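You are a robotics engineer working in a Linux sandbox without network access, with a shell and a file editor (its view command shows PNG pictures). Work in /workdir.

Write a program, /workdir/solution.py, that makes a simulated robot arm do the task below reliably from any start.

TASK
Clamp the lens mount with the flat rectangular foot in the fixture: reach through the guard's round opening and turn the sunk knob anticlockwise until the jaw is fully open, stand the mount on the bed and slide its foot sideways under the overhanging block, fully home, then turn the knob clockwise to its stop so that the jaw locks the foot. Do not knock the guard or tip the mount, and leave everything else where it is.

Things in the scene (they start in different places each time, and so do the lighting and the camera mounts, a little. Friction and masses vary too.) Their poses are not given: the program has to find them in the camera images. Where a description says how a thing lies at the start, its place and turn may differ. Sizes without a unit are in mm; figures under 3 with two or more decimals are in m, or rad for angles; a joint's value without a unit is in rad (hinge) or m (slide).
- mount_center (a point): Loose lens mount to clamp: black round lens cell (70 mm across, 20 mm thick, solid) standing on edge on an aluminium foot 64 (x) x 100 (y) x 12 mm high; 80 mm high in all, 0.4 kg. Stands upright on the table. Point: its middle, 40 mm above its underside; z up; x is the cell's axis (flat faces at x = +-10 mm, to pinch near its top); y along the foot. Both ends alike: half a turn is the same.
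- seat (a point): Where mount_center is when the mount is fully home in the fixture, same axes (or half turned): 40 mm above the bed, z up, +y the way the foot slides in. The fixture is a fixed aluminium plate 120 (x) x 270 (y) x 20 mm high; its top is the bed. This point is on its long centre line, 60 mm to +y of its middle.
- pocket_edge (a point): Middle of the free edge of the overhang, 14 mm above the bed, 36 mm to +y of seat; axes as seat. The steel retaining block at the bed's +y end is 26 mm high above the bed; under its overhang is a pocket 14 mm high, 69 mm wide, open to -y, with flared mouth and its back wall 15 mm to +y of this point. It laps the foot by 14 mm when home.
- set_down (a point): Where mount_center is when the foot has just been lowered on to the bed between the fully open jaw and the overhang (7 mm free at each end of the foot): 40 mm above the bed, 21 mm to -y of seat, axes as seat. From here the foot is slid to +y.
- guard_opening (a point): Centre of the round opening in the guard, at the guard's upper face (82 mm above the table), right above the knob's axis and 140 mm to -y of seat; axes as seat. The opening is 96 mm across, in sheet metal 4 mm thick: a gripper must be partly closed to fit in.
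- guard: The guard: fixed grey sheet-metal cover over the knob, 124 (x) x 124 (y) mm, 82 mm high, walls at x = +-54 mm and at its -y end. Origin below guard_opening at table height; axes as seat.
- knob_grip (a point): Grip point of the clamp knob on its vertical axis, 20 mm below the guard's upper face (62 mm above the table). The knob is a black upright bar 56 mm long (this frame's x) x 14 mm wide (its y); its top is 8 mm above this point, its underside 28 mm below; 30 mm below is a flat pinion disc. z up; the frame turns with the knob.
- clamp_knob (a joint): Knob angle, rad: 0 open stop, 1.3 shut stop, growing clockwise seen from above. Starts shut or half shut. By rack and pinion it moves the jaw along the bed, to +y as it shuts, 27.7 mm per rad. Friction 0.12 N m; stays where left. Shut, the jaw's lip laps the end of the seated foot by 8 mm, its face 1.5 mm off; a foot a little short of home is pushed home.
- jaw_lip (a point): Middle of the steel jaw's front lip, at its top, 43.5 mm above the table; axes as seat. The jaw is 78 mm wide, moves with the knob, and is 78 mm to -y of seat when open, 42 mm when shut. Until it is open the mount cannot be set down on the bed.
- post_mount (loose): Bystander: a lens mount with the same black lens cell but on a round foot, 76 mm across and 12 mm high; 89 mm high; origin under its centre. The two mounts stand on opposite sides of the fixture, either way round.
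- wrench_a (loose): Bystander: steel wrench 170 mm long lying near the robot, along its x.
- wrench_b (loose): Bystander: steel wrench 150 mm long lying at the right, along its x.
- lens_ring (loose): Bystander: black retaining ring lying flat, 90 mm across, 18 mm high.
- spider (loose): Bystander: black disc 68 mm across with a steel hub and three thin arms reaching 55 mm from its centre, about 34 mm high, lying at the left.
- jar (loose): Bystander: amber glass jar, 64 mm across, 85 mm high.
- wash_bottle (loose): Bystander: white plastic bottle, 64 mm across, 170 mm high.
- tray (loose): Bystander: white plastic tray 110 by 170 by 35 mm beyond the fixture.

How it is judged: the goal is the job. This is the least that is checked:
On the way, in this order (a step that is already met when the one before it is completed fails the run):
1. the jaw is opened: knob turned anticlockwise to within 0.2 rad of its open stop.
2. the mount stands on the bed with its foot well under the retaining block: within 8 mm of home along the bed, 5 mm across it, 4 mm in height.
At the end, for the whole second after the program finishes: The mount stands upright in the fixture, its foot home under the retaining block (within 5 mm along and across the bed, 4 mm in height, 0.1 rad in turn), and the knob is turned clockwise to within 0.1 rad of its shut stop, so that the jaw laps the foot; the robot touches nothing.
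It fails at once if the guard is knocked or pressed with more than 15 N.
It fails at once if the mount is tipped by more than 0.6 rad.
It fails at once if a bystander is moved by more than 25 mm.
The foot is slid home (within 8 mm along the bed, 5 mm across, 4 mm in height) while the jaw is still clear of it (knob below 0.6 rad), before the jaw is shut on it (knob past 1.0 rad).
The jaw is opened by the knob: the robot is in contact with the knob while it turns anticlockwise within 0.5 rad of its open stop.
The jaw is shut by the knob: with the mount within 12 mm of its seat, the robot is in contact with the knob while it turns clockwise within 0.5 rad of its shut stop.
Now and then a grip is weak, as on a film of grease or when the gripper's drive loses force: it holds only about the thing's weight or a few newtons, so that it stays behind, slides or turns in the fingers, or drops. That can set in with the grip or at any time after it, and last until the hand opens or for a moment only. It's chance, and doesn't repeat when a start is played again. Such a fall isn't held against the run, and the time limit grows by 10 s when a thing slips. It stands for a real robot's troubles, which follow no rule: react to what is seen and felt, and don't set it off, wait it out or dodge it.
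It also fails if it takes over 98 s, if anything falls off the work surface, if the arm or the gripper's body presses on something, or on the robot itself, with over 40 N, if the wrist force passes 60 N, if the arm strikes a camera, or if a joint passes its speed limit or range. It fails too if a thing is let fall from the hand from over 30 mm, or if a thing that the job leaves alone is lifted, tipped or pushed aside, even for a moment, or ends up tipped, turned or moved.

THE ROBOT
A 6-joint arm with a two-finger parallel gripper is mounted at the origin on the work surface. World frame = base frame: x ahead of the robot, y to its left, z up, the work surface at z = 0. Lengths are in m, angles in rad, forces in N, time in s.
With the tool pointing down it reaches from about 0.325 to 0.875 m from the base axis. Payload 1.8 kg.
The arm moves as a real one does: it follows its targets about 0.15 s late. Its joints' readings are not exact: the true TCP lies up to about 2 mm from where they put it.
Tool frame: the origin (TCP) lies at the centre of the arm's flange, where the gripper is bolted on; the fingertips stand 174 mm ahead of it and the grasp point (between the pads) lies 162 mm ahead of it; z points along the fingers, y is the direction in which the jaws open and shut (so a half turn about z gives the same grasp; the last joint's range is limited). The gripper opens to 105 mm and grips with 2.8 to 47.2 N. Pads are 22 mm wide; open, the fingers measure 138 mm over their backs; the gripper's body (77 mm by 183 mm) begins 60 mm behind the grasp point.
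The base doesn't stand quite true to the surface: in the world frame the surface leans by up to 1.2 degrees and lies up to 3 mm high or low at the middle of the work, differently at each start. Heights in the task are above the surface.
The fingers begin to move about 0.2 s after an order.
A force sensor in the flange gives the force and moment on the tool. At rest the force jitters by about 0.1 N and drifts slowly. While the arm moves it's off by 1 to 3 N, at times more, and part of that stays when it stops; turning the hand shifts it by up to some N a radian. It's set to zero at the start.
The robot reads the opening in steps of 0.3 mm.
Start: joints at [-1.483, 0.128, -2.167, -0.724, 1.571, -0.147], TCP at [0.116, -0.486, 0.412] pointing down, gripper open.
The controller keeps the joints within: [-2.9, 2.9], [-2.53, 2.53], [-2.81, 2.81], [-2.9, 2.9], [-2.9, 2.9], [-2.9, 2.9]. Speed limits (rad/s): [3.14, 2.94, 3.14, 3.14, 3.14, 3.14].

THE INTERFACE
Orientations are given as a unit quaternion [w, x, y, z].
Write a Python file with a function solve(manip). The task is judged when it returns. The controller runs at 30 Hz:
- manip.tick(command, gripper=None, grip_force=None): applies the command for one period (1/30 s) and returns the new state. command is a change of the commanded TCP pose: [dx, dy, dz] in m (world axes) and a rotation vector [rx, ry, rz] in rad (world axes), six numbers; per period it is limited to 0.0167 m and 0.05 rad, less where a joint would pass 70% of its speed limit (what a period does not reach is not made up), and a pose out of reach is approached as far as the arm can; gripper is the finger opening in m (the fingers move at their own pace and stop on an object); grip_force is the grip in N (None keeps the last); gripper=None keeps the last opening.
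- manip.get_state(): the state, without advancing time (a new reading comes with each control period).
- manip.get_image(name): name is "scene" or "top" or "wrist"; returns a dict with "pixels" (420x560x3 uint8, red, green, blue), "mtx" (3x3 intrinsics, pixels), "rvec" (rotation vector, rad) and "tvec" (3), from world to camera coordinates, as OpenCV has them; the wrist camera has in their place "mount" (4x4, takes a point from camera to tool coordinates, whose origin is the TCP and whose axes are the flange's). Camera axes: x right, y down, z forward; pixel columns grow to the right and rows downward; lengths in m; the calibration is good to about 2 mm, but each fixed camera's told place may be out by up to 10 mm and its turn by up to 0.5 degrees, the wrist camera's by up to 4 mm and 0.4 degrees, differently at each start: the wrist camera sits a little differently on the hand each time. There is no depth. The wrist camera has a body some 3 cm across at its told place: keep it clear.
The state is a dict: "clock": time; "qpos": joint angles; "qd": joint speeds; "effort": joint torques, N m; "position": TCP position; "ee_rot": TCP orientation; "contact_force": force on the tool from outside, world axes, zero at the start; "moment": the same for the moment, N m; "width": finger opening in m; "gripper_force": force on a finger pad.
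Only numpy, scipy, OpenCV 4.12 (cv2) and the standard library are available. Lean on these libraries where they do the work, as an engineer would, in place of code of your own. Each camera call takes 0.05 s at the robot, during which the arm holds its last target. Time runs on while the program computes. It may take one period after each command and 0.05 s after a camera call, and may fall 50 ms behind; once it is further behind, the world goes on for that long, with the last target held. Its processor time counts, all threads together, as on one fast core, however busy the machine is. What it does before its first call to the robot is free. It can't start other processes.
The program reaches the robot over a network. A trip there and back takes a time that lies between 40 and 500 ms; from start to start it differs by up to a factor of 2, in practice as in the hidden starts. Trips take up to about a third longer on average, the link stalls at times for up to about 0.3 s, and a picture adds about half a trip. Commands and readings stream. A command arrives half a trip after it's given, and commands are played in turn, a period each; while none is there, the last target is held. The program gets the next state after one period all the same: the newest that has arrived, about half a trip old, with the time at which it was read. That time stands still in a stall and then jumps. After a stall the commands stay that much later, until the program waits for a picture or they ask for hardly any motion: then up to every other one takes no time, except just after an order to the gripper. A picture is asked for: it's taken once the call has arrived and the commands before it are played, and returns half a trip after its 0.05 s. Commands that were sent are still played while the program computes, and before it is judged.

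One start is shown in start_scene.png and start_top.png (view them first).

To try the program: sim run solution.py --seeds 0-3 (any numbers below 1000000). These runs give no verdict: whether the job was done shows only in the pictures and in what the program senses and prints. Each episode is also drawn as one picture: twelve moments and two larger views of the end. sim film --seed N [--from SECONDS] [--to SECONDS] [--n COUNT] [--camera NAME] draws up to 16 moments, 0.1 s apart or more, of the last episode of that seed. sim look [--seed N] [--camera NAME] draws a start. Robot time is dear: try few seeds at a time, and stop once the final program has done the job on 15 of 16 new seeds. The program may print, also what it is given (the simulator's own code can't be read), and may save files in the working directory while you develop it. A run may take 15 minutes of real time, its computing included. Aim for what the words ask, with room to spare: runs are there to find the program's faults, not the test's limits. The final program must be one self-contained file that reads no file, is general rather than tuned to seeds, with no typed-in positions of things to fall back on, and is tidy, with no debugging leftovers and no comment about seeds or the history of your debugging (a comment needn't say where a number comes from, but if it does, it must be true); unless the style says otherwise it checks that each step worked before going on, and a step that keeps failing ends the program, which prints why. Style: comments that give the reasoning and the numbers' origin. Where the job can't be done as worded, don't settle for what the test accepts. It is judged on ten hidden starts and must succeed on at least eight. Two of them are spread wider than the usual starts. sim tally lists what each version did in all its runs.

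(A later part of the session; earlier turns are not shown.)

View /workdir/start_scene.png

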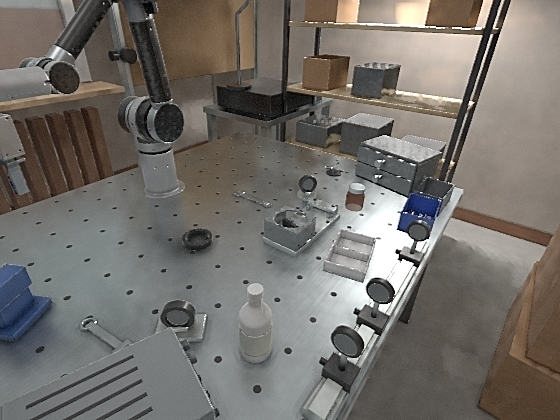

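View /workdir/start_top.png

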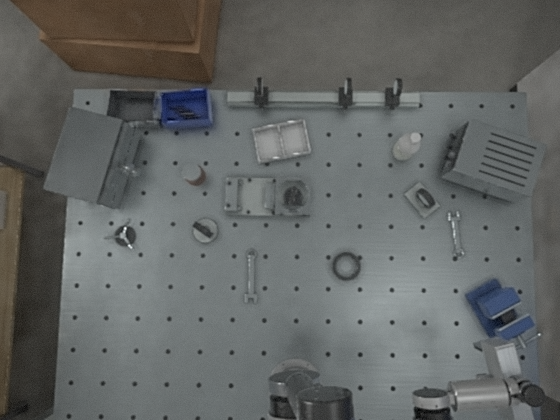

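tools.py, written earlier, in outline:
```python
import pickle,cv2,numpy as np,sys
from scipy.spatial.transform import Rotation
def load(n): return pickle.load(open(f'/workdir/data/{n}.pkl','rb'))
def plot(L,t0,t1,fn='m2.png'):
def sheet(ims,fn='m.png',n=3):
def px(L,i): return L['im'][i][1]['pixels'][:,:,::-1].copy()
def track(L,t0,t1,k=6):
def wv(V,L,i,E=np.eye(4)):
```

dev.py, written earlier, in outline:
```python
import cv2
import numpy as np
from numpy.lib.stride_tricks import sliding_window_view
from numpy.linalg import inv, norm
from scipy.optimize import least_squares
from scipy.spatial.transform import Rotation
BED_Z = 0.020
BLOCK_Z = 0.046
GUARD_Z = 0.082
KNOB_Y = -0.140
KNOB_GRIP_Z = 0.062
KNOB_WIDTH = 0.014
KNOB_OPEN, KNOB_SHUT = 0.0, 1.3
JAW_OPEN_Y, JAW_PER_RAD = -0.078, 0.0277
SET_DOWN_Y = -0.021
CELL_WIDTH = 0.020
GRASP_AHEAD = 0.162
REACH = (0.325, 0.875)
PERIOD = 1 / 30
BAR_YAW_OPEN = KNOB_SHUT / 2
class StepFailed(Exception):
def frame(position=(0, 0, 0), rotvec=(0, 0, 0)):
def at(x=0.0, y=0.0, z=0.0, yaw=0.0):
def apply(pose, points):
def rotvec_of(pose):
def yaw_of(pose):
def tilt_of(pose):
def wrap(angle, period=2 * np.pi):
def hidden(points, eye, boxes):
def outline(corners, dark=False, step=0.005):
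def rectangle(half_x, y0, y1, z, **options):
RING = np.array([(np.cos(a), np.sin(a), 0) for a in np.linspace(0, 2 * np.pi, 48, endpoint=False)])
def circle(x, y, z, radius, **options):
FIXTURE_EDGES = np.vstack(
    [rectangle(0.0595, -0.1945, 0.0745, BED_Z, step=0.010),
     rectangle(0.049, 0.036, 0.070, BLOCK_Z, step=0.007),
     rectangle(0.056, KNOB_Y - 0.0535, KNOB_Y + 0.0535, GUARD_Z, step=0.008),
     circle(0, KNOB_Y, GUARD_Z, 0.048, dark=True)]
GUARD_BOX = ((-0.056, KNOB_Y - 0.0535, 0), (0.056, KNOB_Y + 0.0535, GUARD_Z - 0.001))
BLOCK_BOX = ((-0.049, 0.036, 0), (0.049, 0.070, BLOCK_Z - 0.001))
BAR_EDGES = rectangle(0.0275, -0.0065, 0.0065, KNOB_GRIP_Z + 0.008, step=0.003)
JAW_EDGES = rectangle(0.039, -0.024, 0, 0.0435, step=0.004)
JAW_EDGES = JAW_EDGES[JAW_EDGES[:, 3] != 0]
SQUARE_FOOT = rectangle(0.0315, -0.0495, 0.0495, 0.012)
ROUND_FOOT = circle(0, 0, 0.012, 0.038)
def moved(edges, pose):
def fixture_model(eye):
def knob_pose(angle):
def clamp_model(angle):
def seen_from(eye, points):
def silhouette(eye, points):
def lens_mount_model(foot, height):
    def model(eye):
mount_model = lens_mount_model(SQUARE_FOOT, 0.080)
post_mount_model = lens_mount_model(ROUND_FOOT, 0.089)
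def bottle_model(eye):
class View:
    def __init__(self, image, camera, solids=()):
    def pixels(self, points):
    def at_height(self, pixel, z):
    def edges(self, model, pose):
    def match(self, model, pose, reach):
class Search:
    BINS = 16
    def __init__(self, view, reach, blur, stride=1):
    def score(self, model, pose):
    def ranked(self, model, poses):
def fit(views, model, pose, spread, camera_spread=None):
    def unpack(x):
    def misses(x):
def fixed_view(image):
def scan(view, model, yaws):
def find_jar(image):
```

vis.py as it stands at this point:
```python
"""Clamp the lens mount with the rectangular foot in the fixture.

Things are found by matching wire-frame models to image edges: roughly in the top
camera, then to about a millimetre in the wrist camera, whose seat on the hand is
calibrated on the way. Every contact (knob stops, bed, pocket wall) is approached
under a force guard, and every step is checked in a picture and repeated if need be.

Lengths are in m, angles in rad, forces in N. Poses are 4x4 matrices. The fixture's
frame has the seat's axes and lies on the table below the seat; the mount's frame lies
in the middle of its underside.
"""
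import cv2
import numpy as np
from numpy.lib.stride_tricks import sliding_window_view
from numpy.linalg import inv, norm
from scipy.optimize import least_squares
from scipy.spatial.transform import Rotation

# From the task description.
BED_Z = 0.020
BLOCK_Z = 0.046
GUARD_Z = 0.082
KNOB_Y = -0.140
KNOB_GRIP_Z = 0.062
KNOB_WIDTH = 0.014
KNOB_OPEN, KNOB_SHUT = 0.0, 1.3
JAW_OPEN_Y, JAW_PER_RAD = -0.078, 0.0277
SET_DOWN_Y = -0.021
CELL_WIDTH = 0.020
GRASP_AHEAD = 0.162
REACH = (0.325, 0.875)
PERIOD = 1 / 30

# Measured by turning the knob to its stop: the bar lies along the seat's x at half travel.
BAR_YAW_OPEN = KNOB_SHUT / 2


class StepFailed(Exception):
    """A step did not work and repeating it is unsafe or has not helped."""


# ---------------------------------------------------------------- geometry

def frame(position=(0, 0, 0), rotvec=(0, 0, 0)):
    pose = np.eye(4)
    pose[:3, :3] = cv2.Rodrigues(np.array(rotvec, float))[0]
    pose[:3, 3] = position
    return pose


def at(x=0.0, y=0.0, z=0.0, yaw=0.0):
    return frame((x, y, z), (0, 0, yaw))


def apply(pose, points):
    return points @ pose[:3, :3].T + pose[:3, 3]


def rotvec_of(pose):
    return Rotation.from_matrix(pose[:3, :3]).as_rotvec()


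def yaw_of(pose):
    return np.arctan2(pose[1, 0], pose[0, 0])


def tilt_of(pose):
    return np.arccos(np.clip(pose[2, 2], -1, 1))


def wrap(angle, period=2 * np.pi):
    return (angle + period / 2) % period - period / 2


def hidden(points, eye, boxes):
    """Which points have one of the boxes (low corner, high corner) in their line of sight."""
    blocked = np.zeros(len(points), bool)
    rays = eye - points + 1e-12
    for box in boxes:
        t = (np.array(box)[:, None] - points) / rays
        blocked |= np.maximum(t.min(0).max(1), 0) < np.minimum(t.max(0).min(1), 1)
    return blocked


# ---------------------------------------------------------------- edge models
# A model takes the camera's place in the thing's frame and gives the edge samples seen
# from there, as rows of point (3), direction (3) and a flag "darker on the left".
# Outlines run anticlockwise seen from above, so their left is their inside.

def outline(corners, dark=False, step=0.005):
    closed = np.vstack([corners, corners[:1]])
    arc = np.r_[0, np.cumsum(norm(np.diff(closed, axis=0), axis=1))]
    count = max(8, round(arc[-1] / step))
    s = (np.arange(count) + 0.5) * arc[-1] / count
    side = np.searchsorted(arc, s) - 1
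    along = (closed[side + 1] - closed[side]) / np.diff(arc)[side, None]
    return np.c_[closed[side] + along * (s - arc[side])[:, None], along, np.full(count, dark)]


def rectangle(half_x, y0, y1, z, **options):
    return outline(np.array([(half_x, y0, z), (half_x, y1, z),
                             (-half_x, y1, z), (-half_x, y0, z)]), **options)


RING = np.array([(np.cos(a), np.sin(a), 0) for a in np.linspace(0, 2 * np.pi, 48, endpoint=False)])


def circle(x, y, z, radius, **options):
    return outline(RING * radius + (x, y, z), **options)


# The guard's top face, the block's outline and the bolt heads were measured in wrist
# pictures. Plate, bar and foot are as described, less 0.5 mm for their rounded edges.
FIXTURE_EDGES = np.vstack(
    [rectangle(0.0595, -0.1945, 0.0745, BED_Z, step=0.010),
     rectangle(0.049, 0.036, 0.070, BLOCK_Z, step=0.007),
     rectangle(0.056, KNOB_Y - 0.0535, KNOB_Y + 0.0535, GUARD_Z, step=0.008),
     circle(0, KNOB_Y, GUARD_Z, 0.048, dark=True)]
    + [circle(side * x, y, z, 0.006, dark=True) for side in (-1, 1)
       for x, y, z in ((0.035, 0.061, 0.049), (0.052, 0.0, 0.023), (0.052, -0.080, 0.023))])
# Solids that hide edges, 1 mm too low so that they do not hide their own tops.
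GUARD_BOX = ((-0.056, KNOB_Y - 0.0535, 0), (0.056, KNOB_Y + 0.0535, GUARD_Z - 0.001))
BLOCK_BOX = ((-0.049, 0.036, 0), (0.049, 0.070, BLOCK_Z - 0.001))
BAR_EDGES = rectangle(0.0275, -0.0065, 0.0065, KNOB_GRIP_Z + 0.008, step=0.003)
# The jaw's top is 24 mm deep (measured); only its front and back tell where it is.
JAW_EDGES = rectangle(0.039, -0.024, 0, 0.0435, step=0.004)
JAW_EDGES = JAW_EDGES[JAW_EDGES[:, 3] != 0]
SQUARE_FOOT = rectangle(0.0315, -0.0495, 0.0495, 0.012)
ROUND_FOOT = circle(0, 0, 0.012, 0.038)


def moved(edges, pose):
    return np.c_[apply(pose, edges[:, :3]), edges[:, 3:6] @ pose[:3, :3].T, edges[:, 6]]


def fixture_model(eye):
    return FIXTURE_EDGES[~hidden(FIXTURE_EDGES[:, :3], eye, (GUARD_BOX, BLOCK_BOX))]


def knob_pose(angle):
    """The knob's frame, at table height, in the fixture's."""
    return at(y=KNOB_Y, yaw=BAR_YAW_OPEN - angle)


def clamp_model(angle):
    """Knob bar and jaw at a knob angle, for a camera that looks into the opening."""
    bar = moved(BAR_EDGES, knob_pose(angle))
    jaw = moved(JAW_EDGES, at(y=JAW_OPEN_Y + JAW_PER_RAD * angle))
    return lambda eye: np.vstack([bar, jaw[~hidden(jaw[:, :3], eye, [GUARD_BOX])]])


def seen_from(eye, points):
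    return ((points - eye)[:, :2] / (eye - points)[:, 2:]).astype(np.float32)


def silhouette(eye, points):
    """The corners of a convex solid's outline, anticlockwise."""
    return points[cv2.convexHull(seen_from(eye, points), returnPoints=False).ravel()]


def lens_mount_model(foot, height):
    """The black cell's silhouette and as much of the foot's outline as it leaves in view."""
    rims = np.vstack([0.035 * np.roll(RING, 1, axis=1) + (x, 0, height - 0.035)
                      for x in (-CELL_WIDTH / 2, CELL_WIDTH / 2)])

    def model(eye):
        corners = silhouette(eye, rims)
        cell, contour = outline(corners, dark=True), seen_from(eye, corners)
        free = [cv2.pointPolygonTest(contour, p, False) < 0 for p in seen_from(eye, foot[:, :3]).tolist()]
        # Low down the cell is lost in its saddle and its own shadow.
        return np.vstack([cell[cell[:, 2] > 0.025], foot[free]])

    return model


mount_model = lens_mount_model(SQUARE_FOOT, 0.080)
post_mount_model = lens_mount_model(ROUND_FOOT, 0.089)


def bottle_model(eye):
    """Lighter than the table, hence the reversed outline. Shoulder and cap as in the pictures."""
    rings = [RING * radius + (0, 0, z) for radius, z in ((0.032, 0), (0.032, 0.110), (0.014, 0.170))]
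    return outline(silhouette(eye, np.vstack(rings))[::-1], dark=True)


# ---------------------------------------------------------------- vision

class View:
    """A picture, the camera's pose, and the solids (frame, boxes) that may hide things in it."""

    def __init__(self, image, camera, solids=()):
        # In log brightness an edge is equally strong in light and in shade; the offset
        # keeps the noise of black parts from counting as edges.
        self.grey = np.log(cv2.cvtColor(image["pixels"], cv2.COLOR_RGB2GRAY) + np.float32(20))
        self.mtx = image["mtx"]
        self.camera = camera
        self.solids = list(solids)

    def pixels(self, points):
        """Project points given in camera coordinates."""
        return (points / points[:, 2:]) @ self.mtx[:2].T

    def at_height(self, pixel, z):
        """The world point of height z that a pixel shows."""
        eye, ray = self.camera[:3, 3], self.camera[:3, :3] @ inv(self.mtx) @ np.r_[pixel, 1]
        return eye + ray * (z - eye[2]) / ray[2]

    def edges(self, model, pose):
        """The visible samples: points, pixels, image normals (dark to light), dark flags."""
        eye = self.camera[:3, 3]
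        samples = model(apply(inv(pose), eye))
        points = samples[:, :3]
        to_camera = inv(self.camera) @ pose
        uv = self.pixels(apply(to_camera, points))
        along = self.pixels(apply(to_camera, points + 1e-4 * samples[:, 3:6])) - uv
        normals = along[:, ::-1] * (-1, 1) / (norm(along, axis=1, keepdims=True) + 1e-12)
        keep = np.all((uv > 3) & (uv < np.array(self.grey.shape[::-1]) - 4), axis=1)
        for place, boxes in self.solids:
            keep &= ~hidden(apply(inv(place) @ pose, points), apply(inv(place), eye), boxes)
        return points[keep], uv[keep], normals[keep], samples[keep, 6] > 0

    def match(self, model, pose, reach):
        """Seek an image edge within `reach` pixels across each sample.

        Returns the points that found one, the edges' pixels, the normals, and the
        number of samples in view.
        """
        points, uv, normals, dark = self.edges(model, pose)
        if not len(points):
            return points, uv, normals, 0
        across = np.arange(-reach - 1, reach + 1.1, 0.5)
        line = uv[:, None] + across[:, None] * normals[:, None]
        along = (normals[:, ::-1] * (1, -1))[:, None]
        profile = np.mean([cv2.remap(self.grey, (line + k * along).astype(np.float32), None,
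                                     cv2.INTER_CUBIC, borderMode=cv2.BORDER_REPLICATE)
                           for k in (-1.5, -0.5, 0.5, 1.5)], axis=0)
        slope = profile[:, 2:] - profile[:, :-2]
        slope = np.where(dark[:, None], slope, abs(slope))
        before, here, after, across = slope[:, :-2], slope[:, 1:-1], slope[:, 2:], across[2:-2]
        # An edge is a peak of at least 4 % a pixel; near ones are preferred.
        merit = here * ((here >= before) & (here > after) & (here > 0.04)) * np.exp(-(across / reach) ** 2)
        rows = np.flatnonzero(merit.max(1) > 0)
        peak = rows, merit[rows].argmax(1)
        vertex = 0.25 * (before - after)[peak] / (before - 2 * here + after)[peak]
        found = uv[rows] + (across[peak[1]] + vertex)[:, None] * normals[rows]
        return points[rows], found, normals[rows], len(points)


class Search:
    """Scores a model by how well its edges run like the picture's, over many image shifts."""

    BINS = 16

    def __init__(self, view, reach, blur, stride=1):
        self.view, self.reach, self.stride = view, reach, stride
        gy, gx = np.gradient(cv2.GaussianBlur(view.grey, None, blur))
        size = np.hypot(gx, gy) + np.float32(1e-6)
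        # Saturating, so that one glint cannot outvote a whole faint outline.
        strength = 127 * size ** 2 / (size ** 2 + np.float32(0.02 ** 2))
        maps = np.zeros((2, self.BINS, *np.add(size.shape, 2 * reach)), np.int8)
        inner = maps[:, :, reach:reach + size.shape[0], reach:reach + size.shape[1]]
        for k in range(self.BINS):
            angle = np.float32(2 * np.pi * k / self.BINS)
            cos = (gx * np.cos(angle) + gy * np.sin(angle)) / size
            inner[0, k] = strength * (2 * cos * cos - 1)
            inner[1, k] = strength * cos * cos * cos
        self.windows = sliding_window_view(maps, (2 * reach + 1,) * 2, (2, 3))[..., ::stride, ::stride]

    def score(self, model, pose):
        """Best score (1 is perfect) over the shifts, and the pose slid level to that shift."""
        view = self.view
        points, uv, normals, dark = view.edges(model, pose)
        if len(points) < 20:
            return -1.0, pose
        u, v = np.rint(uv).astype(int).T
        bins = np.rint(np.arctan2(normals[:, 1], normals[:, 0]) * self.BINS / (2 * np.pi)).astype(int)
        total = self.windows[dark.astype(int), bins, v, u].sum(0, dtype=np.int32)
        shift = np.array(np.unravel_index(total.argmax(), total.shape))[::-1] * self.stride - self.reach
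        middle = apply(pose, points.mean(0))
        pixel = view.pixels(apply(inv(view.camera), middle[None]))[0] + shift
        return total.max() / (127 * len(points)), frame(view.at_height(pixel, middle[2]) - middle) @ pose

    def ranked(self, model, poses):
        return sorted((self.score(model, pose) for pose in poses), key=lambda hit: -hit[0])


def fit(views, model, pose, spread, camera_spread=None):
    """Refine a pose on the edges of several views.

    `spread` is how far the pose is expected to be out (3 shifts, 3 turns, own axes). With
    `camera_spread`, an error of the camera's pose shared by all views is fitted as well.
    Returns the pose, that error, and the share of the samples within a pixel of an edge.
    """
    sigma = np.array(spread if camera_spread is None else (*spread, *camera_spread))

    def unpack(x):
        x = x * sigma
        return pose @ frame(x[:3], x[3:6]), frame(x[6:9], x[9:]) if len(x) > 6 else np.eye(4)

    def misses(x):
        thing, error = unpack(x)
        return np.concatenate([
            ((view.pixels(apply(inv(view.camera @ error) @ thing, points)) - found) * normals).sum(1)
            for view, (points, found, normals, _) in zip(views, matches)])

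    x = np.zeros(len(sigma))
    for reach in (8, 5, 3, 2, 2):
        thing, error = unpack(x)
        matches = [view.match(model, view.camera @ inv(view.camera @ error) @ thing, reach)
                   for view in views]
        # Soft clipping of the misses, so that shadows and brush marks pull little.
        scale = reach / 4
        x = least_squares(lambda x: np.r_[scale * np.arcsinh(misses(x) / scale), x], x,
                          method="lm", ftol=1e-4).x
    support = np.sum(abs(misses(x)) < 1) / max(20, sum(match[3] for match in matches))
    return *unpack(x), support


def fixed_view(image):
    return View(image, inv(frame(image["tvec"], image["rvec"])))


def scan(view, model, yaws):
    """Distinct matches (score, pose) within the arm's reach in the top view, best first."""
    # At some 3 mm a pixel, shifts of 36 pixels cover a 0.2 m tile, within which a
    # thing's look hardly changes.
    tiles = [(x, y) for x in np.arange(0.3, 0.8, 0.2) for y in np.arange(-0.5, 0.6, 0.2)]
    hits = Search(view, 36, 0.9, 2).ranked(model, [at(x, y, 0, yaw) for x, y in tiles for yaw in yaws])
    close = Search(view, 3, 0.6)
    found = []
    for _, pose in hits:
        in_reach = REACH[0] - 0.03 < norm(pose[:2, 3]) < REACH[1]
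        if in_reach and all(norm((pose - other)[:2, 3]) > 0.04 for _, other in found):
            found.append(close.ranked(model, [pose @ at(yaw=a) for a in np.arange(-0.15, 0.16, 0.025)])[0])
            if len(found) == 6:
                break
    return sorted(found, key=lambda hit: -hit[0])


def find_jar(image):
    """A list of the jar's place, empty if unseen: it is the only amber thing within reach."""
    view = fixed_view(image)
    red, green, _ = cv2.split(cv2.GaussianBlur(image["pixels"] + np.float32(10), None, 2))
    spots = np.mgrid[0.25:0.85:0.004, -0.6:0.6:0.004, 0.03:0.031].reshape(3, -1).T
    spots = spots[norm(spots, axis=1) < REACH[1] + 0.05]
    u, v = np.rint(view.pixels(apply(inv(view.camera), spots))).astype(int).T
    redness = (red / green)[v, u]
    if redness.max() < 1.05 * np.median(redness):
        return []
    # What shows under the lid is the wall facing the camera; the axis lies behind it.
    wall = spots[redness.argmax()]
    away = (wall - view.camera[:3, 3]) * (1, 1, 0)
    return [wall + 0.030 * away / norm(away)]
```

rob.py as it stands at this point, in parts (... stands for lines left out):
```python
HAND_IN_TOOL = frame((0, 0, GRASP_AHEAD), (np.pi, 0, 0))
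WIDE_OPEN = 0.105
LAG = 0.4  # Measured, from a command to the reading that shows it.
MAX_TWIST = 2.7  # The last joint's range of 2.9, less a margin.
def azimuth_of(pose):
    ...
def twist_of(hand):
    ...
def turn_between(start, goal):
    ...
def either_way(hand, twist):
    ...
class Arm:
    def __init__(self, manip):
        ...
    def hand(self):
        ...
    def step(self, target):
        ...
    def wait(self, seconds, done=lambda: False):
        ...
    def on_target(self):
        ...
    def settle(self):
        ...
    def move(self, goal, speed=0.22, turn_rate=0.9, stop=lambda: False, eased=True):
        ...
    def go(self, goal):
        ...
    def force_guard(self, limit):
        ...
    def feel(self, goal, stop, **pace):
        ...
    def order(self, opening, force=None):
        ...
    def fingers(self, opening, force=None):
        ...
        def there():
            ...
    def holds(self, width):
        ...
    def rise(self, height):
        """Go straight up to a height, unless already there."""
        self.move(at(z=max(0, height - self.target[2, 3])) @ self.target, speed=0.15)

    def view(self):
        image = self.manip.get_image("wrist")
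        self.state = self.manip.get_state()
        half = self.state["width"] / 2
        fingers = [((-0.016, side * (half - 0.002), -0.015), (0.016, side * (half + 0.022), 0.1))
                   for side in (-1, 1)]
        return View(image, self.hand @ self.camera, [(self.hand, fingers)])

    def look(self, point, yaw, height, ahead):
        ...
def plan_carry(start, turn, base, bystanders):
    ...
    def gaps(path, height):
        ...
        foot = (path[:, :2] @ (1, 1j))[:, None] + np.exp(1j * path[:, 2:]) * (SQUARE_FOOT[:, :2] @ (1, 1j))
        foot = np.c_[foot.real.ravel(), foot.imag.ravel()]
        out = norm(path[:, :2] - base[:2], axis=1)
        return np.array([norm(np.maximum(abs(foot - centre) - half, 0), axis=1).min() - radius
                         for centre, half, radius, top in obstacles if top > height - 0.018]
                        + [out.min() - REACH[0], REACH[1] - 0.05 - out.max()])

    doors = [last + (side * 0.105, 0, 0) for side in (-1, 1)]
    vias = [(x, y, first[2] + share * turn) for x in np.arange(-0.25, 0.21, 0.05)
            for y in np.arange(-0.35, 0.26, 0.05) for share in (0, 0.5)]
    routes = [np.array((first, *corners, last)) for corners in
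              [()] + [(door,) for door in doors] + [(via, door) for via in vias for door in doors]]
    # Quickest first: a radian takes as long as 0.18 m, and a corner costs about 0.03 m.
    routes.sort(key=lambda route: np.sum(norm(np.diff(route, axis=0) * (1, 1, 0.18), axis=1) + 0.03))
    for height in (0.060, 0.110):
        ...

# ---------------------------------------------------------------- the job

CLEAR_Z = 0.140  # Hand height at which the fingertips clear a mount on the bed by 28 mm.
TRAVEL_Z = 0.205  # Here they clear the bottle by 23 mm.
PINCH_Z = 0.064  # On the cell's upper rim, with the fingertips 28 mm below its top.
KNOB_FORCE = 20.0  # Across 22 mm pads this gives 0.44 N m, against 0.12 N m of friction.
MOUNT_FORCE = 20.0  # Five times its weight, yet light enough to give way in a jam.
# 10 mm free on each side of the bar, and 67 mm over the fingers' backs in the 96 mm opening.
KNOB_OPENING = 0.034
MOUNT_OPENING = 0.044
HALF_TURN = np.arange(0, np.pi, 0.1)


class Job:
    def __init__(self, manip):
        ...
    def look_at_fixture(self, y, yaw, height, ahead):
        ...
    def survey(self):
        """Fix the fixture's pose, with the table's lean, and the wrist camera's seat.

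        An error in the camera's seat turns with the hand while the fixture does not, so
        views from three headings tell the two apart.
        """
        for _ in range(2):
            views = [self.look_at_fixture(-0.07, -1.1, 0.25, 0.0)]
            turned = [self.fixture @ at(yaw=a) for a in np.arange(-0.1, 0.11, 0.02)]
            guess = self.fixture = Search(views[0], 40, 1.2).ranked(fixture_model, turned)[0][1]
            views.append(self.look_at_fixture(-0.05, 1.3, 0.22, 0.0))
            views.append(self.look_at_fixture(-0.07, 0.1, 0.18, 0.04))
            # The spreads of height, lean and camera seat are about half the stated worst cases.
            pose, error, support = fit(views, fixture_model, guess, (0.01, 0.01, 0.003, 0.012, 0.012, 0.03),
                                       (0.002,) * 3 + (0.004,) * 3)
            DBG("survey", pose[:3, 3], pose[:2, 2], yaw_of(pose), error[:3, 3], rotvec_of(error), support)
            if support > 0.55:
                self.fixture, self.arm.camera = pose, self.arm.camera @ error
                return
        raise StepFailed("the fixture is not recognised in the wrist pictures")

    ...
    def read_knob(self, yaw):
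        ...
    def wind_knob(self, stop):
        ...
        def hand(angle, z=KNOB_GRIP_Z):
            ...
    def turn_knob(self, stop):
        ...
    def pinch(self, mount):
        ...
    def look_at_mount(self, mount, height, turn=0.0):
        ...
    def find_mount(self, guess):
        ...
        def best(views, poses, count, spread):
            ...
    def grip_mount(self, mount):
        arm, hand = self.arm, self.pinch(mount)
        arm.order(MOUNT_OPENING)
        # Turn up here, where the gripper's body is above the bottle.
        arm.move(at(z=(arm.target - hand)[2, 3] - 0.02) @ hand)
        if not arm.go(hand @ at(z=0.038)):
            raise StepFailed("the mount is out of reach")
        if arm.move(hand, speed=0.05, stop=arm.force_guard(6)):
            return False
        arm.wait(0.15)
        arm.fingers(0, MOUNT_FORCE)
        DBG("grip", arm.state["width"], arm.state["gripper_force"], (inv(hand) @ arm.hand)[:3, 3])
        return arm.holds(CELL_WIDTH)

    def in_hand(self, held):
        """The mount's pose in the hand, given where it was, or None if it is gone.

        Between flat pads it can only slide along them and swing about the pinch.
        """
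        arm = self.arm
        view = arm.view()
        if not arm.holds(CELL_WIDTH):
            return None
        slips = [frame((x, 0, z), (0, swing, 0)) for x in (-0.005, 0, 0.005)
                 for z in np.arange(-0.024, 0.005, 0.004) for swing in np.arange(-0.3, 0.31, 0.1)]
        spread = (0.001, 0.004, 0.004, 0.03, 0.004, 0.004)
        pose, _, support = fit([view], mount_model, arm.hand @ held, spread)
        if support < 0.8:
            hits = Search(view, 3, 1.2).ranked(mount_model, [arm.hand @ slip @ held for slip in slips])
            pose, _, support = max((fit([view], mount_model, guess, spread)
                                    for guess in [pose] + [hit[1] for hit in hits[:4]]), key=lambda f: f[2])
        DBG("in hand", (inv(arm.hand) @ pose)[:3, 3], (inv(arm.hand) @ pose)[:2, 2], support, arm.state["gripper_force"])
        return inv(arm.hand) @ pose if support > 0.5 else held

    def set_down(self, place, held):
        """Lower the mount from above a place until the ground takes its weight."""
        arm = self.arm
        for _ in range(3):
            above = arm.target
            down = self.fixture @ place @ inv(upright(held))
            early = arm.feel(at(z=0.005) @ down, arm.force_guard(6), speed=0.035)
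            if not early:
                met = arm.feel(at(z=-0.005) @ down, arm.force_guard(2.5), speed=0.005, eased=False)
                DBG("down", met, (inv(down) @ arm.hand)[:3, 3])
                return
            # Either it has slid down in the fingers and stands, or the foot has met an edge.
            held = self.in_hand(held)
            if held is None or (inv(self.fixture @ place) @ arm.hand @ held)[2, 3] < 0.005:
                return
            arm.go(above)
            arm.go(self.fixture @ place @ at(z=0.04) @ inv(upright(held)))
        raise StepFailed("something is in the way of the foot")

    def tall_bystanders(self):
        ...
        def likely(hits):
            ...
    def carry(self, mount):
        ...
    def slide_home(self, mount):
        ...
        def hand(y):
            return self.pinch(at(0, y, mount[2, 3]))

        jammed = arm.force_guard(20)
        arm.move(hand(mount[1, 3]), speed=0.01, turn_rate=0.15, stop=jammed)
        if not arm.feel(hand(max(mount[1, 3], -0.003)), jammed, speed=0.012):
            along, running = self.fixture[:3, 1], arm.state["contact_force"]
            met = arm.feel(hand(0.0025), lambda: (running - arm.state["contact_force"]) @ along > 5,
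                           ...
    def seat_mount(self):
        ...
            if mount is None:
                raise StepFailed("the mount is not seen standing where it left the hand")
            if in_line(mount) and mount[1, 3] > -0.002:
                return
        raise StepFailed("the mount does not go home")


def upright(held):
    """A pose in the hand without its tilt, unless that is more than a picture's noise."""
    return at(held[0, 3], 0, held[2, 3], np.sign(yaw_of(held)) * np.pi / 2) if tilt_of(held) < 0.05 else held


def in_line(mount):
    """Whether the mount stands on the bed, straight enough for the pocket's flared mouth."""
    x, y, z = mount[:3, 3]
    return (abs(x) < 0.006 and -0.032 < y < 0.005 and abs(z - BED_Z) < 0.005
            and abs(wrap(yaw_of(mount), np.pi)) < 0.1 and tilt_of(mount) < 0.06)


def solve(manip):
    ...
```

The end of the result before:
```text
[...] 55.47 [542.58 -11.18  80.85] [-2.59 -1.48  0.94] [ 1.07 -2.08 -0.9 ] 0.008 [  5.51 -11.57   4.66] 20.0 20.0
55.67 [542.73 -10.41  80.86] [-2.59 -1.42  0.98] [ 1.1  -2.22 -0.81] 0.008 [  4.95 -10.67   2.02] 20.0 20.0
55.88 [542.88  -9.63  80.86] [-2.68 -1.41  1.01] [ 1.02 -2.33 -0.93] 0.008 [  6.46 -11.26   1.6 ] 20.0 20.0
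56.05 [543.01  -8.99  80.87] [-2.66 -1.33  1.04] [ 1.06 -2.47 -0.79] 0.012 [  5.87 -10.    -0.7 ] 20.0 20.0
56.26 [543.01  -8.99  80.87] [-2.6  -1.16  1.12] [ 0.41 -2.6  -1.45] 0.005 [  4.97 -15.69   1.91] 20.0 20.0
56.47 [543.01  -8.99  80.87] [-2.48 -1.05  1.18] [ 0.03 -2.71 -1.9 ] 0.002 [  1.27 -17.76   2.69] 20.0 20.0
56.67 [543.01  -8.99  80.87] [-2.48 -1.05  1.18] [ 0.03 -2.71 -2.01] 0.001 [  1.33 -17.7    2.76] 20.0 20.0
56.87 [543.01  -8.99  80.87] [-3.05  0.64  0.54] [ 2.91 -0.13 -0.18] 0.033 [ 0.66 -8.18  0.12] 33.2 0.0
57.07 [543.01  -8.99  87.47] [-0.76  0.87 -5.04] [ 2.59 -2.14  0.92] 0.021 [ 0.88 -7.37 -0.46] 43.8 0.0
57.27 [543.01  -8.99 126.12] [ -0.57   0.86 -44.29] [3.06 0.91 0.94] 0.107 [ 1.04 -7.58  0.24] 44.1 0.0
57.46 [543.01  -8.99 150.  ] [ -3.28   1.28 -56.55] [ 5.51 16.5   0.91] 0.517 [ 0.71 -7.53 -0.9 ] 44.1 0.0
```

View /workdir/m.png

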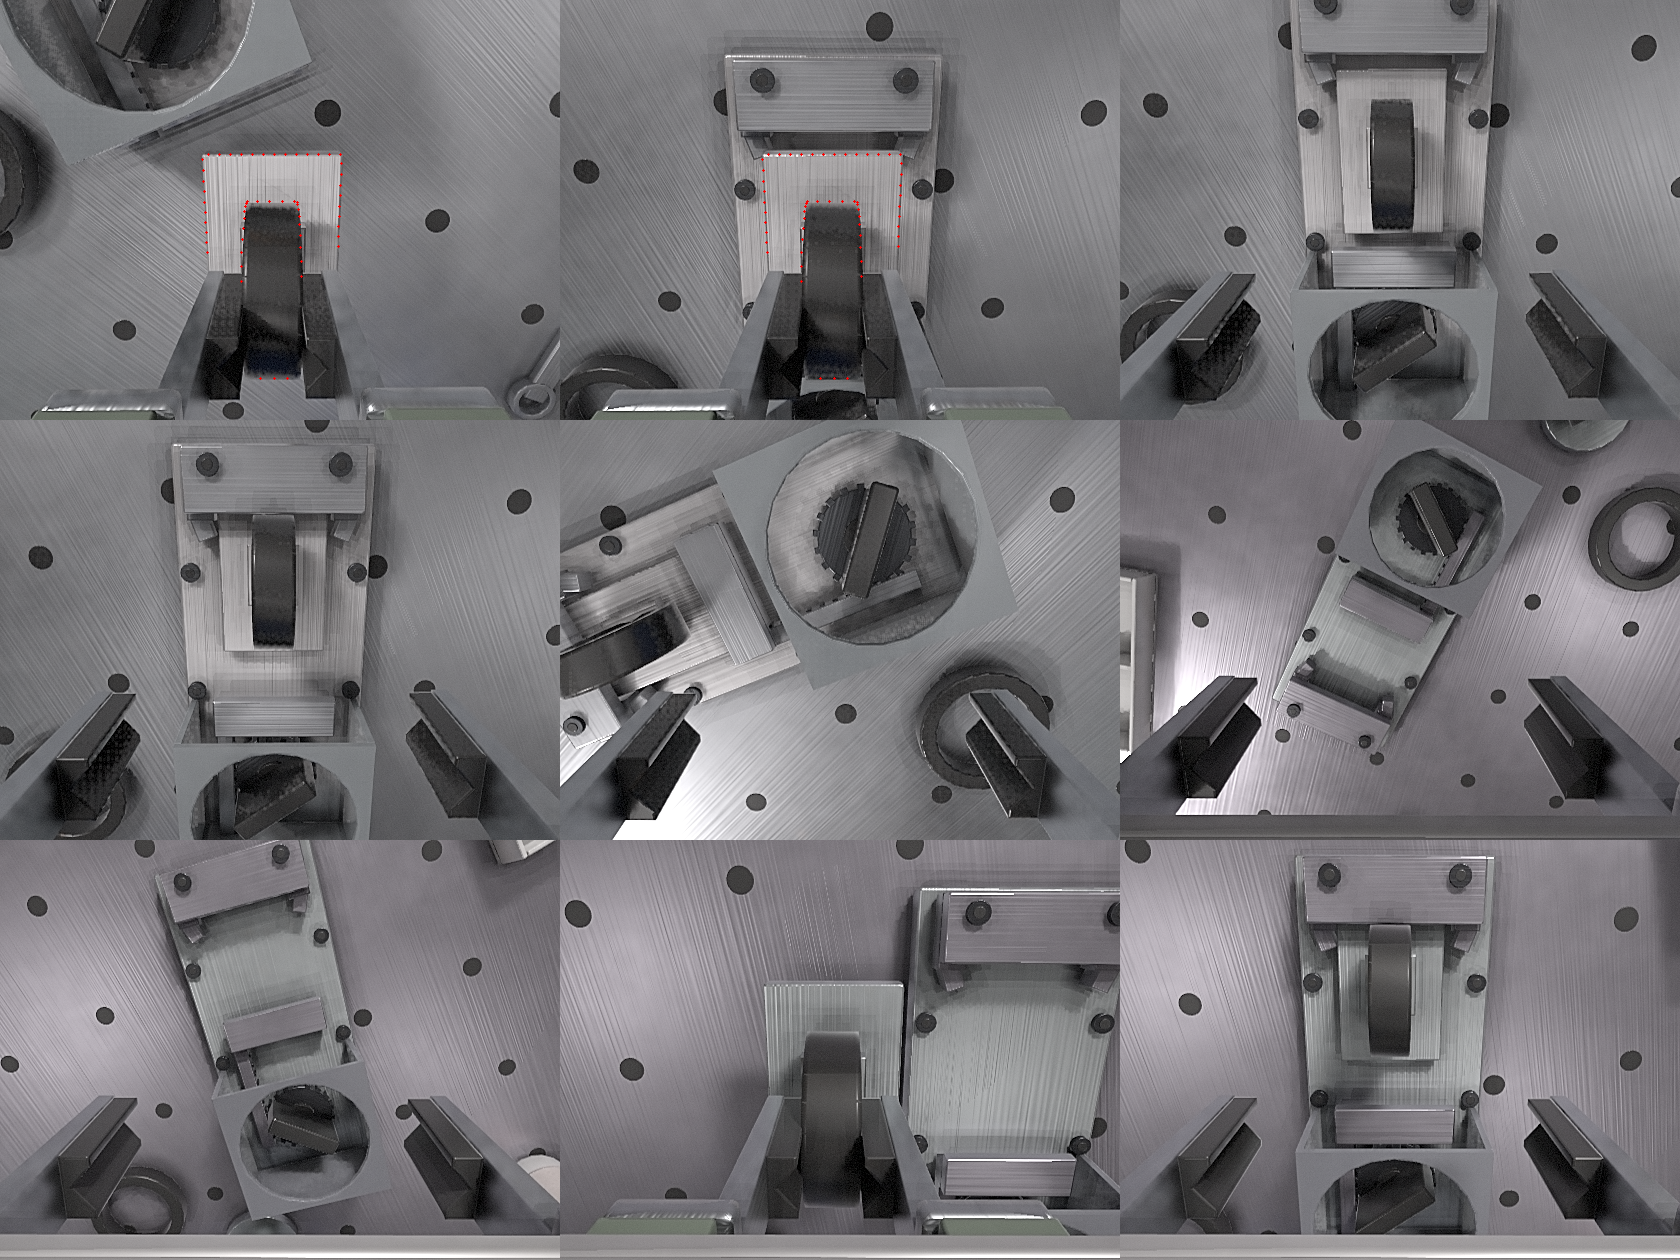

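```bash
cd /workdir; python3 - <<'E'
def rep(s,a,b):
    assert s.count(a)==1,a
    return s.replace(a,b)
s=open('vis.py').read()
s=rep(s,"spread, camera_spread=None):","spread, camera_spread=None, apparent=None):")
s=rep(s,"""is fitted as well.
""","""is fitted as well; the
    edges are then first sought at the `apparent` poses, where each view alone puts the thing.
""")
s=rep(s,'''    for reach in (8, 5, 3, 2, 2):
        thing, error = unpack(x)
        matches = [view.match(model, view.camera @ inv(view.camera @ error) @ thing, reach)
                   for view in views]
''','''    apparent = apparent or [pose] * len(views)
    for reach in (8, 5, 3, 2, 2):
        matches = [view.match(model, seen, reach) for view, seen in zip(views, apparent)]
''')
s=rep(s,'''ftol=1e-4).x
''','''ftol=1e-4).x
        thing, error = unpack(x)
        apparent = [view.camera @ inv(view.camera @ error) @ thing for view in views]
''')
s=rep(s,"return *unpack(x), support","return thing, error, support")
open('vis.py','w').write(s)
s=open('rob.py').read()
a=s.index("            views = [self.look_at_fixture(-0.07, -1.1"); b=s.index('            DBG("survey"')
s=s[:a]+'''            views, apparent = [], []
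            # Framed so that the whole fixture shows between the fingers.
            for stance in ((-0.07, -1.1, 0.25, 0.0), (-0.05, 1.3, 0.22, 0.0), (-0.07, 0.1, 0.18, 0.04)):
                views.append(self.look_at_fixture(*stance))
                turned = [self.fixture @ at(yaw=a) for a in np.arange(-0.1, 0.11, 0.02)]
                self.fixture = Search(views[-1], 40, 1.2).ranked(fixture_model, turned)[0][1]
                apparent.append(self.fixture)
            # The spreads of height, lean and camera seat follow the stated tolerances.
            pose, error, support = fit(views, fixture_model, self.fixture, (0.01, 0.01, 0.003, 0.012, 0.012, 0.03),
                                       (0.002,) * 3 + (0.004,) * 3, apparent)
'''+s[b:]
s=rep(s,"if support > 0.55:","if support > 0.65:  # True fits were seen to reach over 0.75, a false one 0.54.")
s=rep(s,'''                   for side in (-1, 1)]
        return View(image, self.hand @ self.camera, [(self.hand, fingers)])''','''                   for side in (-1, 1)]
        body = ((-0.039, -0.092, 0.06), (0.039, 0.092, 0.1))
        return View(image, self.hand @ self.camera, [(self.hand, (*fingers, body))])''')
s=rep(s,"self.target, speed=0.15)","self.target, speed=0.11)")
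a=s.index("        slips = [frame"); b=s.index("    def set_down")
s=s[:a]+'''        spread = (0.001, 0.004, 0.004, 0.008, 0.004, 0.004)
        pose, _, support = fit([view], mount_model, arm.hand @ held, spread)
        DBG("in hand", (inv(arm.hand) @ pose)[:3, 3], (inv(arm.hand) @ pose)[:2, 2], support, arm.state["gripper_force"])
        if support < 0.7:
            slips = [frame((x, 0, z), (0, swing, 0)) for x in (-0.005, 0, 0.005)
                     for z in np.arange(-0.024, 0.005, 0.004) for swing in np.arange(-0.3, 0.31, 0.1)]
            hits = Search(view, 3, 1.2).ranked(mount_model, [arm.hand @ slip @ held for slip in slips])
            # It hangs below the pinch, so of equally good fits the more upright is the likelier.
            pose, _, support = max((fit([view], mount_model, guess, spread)
                                    for guess in [pose] + [hit[1] for hit in hits[:8]]),
                                   key=lambda f: f[2] - 0.5 * tilt_of(f[0]))
            DBG("in hand 2", (inv(arm.hand) @ pose)[:3, 3], (inv(arm.hand) @ pose)[:2, 2], support)
        seen = inv(arm.hand) @ pose
        # Less than this is the noise of a single picture.
        slipped = norm((seen - held)[:3, 3]) > 0.004 or tilt_of(inv(held) @ seen) > 0.07
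        return seen if slipped and support > 0.55 else held

'''+s[b:]
s=s.replace("upright(held))","held)")
a=s.index("def upright"); b=s.index("def in_line"); s=s[:a]+s[b:]
s=rep(s,"arm.fingers(0, MOUNT_FORCE)","arm.fingers(0, SLIDE_FORCE if in_line(mount) else CARRY_FORCE)")
s=rep(s,"MOUNT_FORCE = 20.0  # Five times its weight, yet light enough to give way in a jam.","CARRY_FORCE = 20.0  # Five times the mount's weight, yet light enough to give way in a jam.\nSLIDE_FORCE = 10.0  # Lighter, so that the stiff arm cannot press the foot hard on the bed.")
s=rep(s,"hand(0.0025)","hand(0.0035)")
open('rob.py','w').write(s)
E
cat vis.py rob.py wrapdbg.py > dev.py
cat > t6.py <<'E'
from tools import *
import dev as V
from dev import *
np.set_printoptions(precision=4,suppress=True,linewidth=200)
L=load('r88692020'); F=scan(fixed_view(L['im'][1][1]),fixture_model,np.arange(-1,1,.08))[0][1]; vs=[wv(V,L,i) for i in(2,3,4)]; ap=[]
for v in vs: F=Search(v,40,1.2).ranked(fixture_model,[F@at(yaw=a) for a in np.arange(-.1,.11,.02)])[0][1]; ap.append(F)
P,E,s=fit(vs,fixture_model,F,(0.01, 0.01, 0.003, 0.012, 0.012, 0.03),(0.002,) * 3 + (0.004,) * 3,ap); print(P[:3,3],P[:2,2],E[:3,3],s)
o,l=load('p1'); L={'im':o}; v=wv(V,L,len(o)-1); S=Search(v,90,1.5,2)
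h=S.ranked(mount_model,[at(.45,.336,z,y) for z in(0,.02) for y in HALF_TURN])[:4]; print(h[0][0],[fit([v],mount_model,p,(0.01, 0.01, 0.001, 0.003, 0.003, 0.05))[2] for _,p in h])
h=S.ranked(mount_model,[at(.45,.336,z,y)@frame(rotvec=(a,b,0)) for z in(0.008,.028) for y in HALF_TURN for a in(-.25,0,.25) for b in(-.3,0,.3)])[:12]; print(h[0][0],max([fit([v],mount_model,p,(0.01,)*3+(.15,)*3)[2] for _,p in h]))
E
python3 t6.py; sim run dev.py --seeds 12,25,29,30
```

```text
[ 0.5416 -0.0104 -0.0038] [ 0.0092 -0.0092] [-0.0029  0.0036 -0.0007] 0.8430232558139535
0.2735264888005504 [np.float64(0.3883495145631068), np.float64(0.2621359223300971), np.float64(0.33980582524271846), np.float64(0.3883495145631068)]
0.3394028871391076 0.5463917525773195
seed 12: ran (66.37 s, 2.06 s of it while the program computed)
  peaks (forces smoothed over 0.04 s; joint_speed as a share of its limit): {'wrist_N': 15.54, 'joint_speed': 0.44}
  printed:
    12.1 survey [0.6461 0.1678 0.0019] [-0.0024  0.0121] -0.2889 [-0.0011  0.0016  0.0014] [ 0.0003  0.0006 -0.0017] 0.8423
    13.6 knob 0.8174 0.6093
    17.1 knob grip 0.014 [ 0.0007 -0.0002  0.0011]
    20.4 turned True -0.055 0.0146
    23.0 knob -0.0051 0.6167
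    25.9 mount [ 0.1243 -0.3565 -0.0003] [-0.0004  0.001 ] 2.5678 0.7278 0.9204 [0. 0. 0.]
    29.8 grip 0.02 19.9911 [0.0005 0.0001 0.0007]
    29.8 route [ 0.1243 -0.3565  0.11    2.5678] [-0.105  -0.021   0.11   -3.1416] [ 0.     -0.021   0.11   -3.1416]
    31.4 in hand [-0.0015 -0.0004 -0.0668] [-0.0034 -0.0025] 0.8679 19.9894
    35.2 in hand [ 0.0013 -0.0007 -0.0651] [-0.0012  0.0009] 0.8036 19.9894
    36.9 in hand [ 0.0015 -0.0007 -0.0649] [-0.0011  0.0006] 0.8214 19.9896
    41.6 down True [-0.     -0.      0.0012]
    43.8 mount [ 0.0011 -0.0205  0.0213] [-0.0017  0.0003] -0.0024 0.8907 0.9027 [ 0.0001 -0.0007 -0.0013]
    47.2 grip 0.02 9.9929 [0.0007 0.0001 0.0007]
    51.4 slid True [0.0002 0.0027 0.0863]
    53.6 mount [0.0002 0.0015 0.0214] [-0.002   0.0018] 3.1406 0.6874 0.8617 [ 0.0002 -0.0001 -0.001 ]
    57.8 knob grip 0.014 [ 0.0001 -0.0002  0.0009]
    61.9 turned True -0.0534 0.0146
    64.4 knob 1.2837 0.6797
    Done: the mount was seen home, and the knob felt and seen at its shut stop.
    /workdir/data/r14613065.pkl
seed 25: ran (66.35 s, 1.84 s of it while the program computed)
  peaks (forces smoothed over 0.04 s; joint_speed as a share of its limit): {'wrist_N': 14.38, 'joint_speed': 0.42}
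  printed:
    11.6 survey [ 0.561   0.1049 -0.002 ] [0.0169 0.0176] -0.1139 [ 0.0001  0.0015 -0.0004] [ 0.0054  0.0061 -0.002 ] 0.8214
    13.0 knob 1.1595 0.7163
    16.8 knob grip 0.014 [0.0006 0.0002 0.0011]
    20.7 turned True -0.0564 0.0149
    23.3 knob -0.0131 0.659
    26.5 mount [ 0.0588 -0.479  -0.0025] [ 0.0011 -0.0012] 2.7498 0.6531 0.7788 [0. 0. 0.]
    30.3 grip 0.02 19.9554 [ 0.001  -0.0002  0.0009]
    30.3 route [ 0.0588 -0.479   0.11    2.7498] [ 0.     -0.021   0.11   -3.1415]
    31.6 in hand [-0.0037 -0.0001 -0.0691] [-0.0041 -0.0034] 0.8462 19.9406
    35.8 in hand [-0.0009 -0.     -0.0701] [-0.0024 -0.0061] 0.7455 19.9404
    41.0 down True [ 0.     -0.0002 -0.0011]
    43.2 mount [-0.0004 -0.0178  0.0212] [ 0.0027 -0.0007] 3.1416 0.8576 0.9204 [ 0.0011 -0.0007 -0.0007]
    46.7 grip 0.02 10.0002 [ 0.0007 -0.0001  0.0011]
    50.8 slid False [-0.0003 -0.0004  0.0864]
    53.1 mount [-0.0018 -0.0014  0.0203] [ 0.0028 -0.0006] 0.0039 0.7136 0.8737 [ 0.0012 -0.0005 -0.0002]
    57.5 knob grip 0.014 [ 0.0002 -0.0004  0.001 ]
    61.8 turned True -0.0546 0.0146
    64.4 knob 1.2877 0.6616
    Done: the mount was seen home, and the knob felt and seen at its shut stop.
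    /workdir/data/r14614740.pkl
seed 29: ran (67.61 s, 1.79 s of it while the program computed)
  peaks (forces smoothed over 0.04 s; joint_speed as a share of its limit): {'wrist_N': 22.26, 'joint_speed': 0.51}
  printed:
    11.2 survey [ 0.4836  0.1557 -0.0009] [-0.0016  0.0296] -0.2075 [-0.0016 -0.0009 -0.0007] [ 0.0001 -0.0005  0.0008] 0.8357
    12.6 knob 1.2032 0.6277
    16.3 knob grip 0.014 [ 0.0006 -0.0001  0.0011]
    20.3 turned True -0.0568 0.0146
    22.7 knob -0.0126 0.7156
    26.8 mount [-0.0332 -0.5272 -0.0027] [ 0.0031 -0.0009] 2.6935 0.8696 0.9469 [-0.  0.  0.]
    30.4 grip 0.02 19.9703 [0.0004 0.     0.0008]
    30.4 route [-0.0332 -0.5272  0.06    2.6935] [ 0.15   -0.15    0.06    2.9176] [ 0.105  -0.021   0.06   -3.1415] [ 0.     -0.021   0.06   -3.1415]
    31.5 in hand [-0.0013 -0.0005 -0.068 ] [ 0.0019 -0.0005] 0.9444 19.9613
    35.2 in hand [-0.0012 -0.0004 -0.0674] [ 0.001 -0.002] 0.9074 19.9612
    37.1 in hand [-0.0011 -0.0009 -0.0663] [-0.0003  0.0042] 0.963 19.9616
    38.8 in hand [ 0.0011 -0.0008 -0.0678] [0.001  0.0032] 0.8393 19.9613
    42.6 down True [ 0.0005  0.0002 -0.0015]
    44.7 mount [ 0.0008 -0.0222  0.0205] [0.0012 0.001 ] 0.0006 0.7948 0.8198 [ 0.0006  0.0004 -0.0006]
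    48.0 grip 0.02 10.001 [0.0006 0.0001 0.0009]
    51.6 slid True [0.0002 0.0004 0.0855]
    53.7 mount [-0.0009  0.0004  0.0194] [0.0006 0.0008] -3.1385 0.8073 0.9457 [0.0006 0.0004 0.0001]
    59.3 knob grip 0.014 [ 0.0002 -0.0002  0.001 ]
    63.5 turned True -0.0585 0.0146
    65.8 knob 1.2946 0.7552
    Done: the mount was seen home, and the knob felt and seen at its shut stop.
    /workdir/data/r14616040.pkl
seed 30: ran (66.48 s, 1.8 s of it while the program computed)
  peaks (forces smoothed over 0.04 s; joint_speed as a share of its limit): {'wrist_N': 14.65, 'joint_speed': 0.51}
  printed:
    10.9 survey [ 0.4721  0.0341 -0.0033] [-0.0109  0.0202] 0.0863 [-0.0022 -0.0007 -0.0017] [-0.0016  0.0035 -0.0008] 0.8604
    12.3 knob 0.9078 0.7371
    16.0 knob grip 0.014 [ 0.0006 -0.0002  0.0011]
    19.7 turned True -0.0585 0.0149
    22.1 knob -0.0253 0.6408
    25.6 mount [0.0717 0.2998 0.001 ] [ 0.0003 -0.003 ] 1.7612 0.6898 0.9381 [0. 0. 0.]
    29.6 grip 0.02 19.9671 [-0.0002 -0.0004  0.0004]
    29.6 route [0.0717 0.2998 0.06   1.7612] [ 0.105  -0.021   0.06   -0.0002] [ 0.     -0.021   0.06   -0.0002]
    30.7 in hand [-0.0005 -0.0004 -0.0624] [-0.0043  0.0001] 0.8302 19.9496
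    33.9 in hand [ 0.     -0.0003 -0.061 ] [-0.003  -0.0011] 0.8868 19.9501
    35.6 in hand [-0.     -0.0002 -0.0617] [-0.0031 -0.003 ] 0.8679 19.95
    39.5 down True [ 0.0007 -0.0002 -0.0017]
    42.0 mount [ 0.0002 -0.0219  0.0195] [-0.0027 -0.    ] 0.0052 0.7797 0.8919 [ 0.0005  0.0005 -0.    ]
    45.6 grip 0.02 9.9995 [ 0.0006 -0.0001  0.0008]
    50.0 slid False [0.0005 0.0002 0.0846]
    52.2 mount [-0.0001  0.0006  0.0193] [-0.0024 -0.0003] -3.14 0.7404 0.8696 [ 0.0005  0.0005 -0.0001]
    57.9 knob grip 0.0143 [ 0.0003 -0.0003  0.0011]
    62.1 turned True -0.0558 0.0146
    64.7 knob 1.2766 0.813
    Done: the mount was seen home, and the knob felt and seen at its shut stop.
    /workdir/data/r14613925.pkl
seed 12 drawn, picture: /workdir/pics/film_10_12.png
seed 25 drawn, picture: /workdir/pics/film_10_25.png
seed 29 drawn, picture: /workdir/pics/film_10_29.png
seed 30 drawn, picture: /workdir/pics/film_10_30.png
4 run
```

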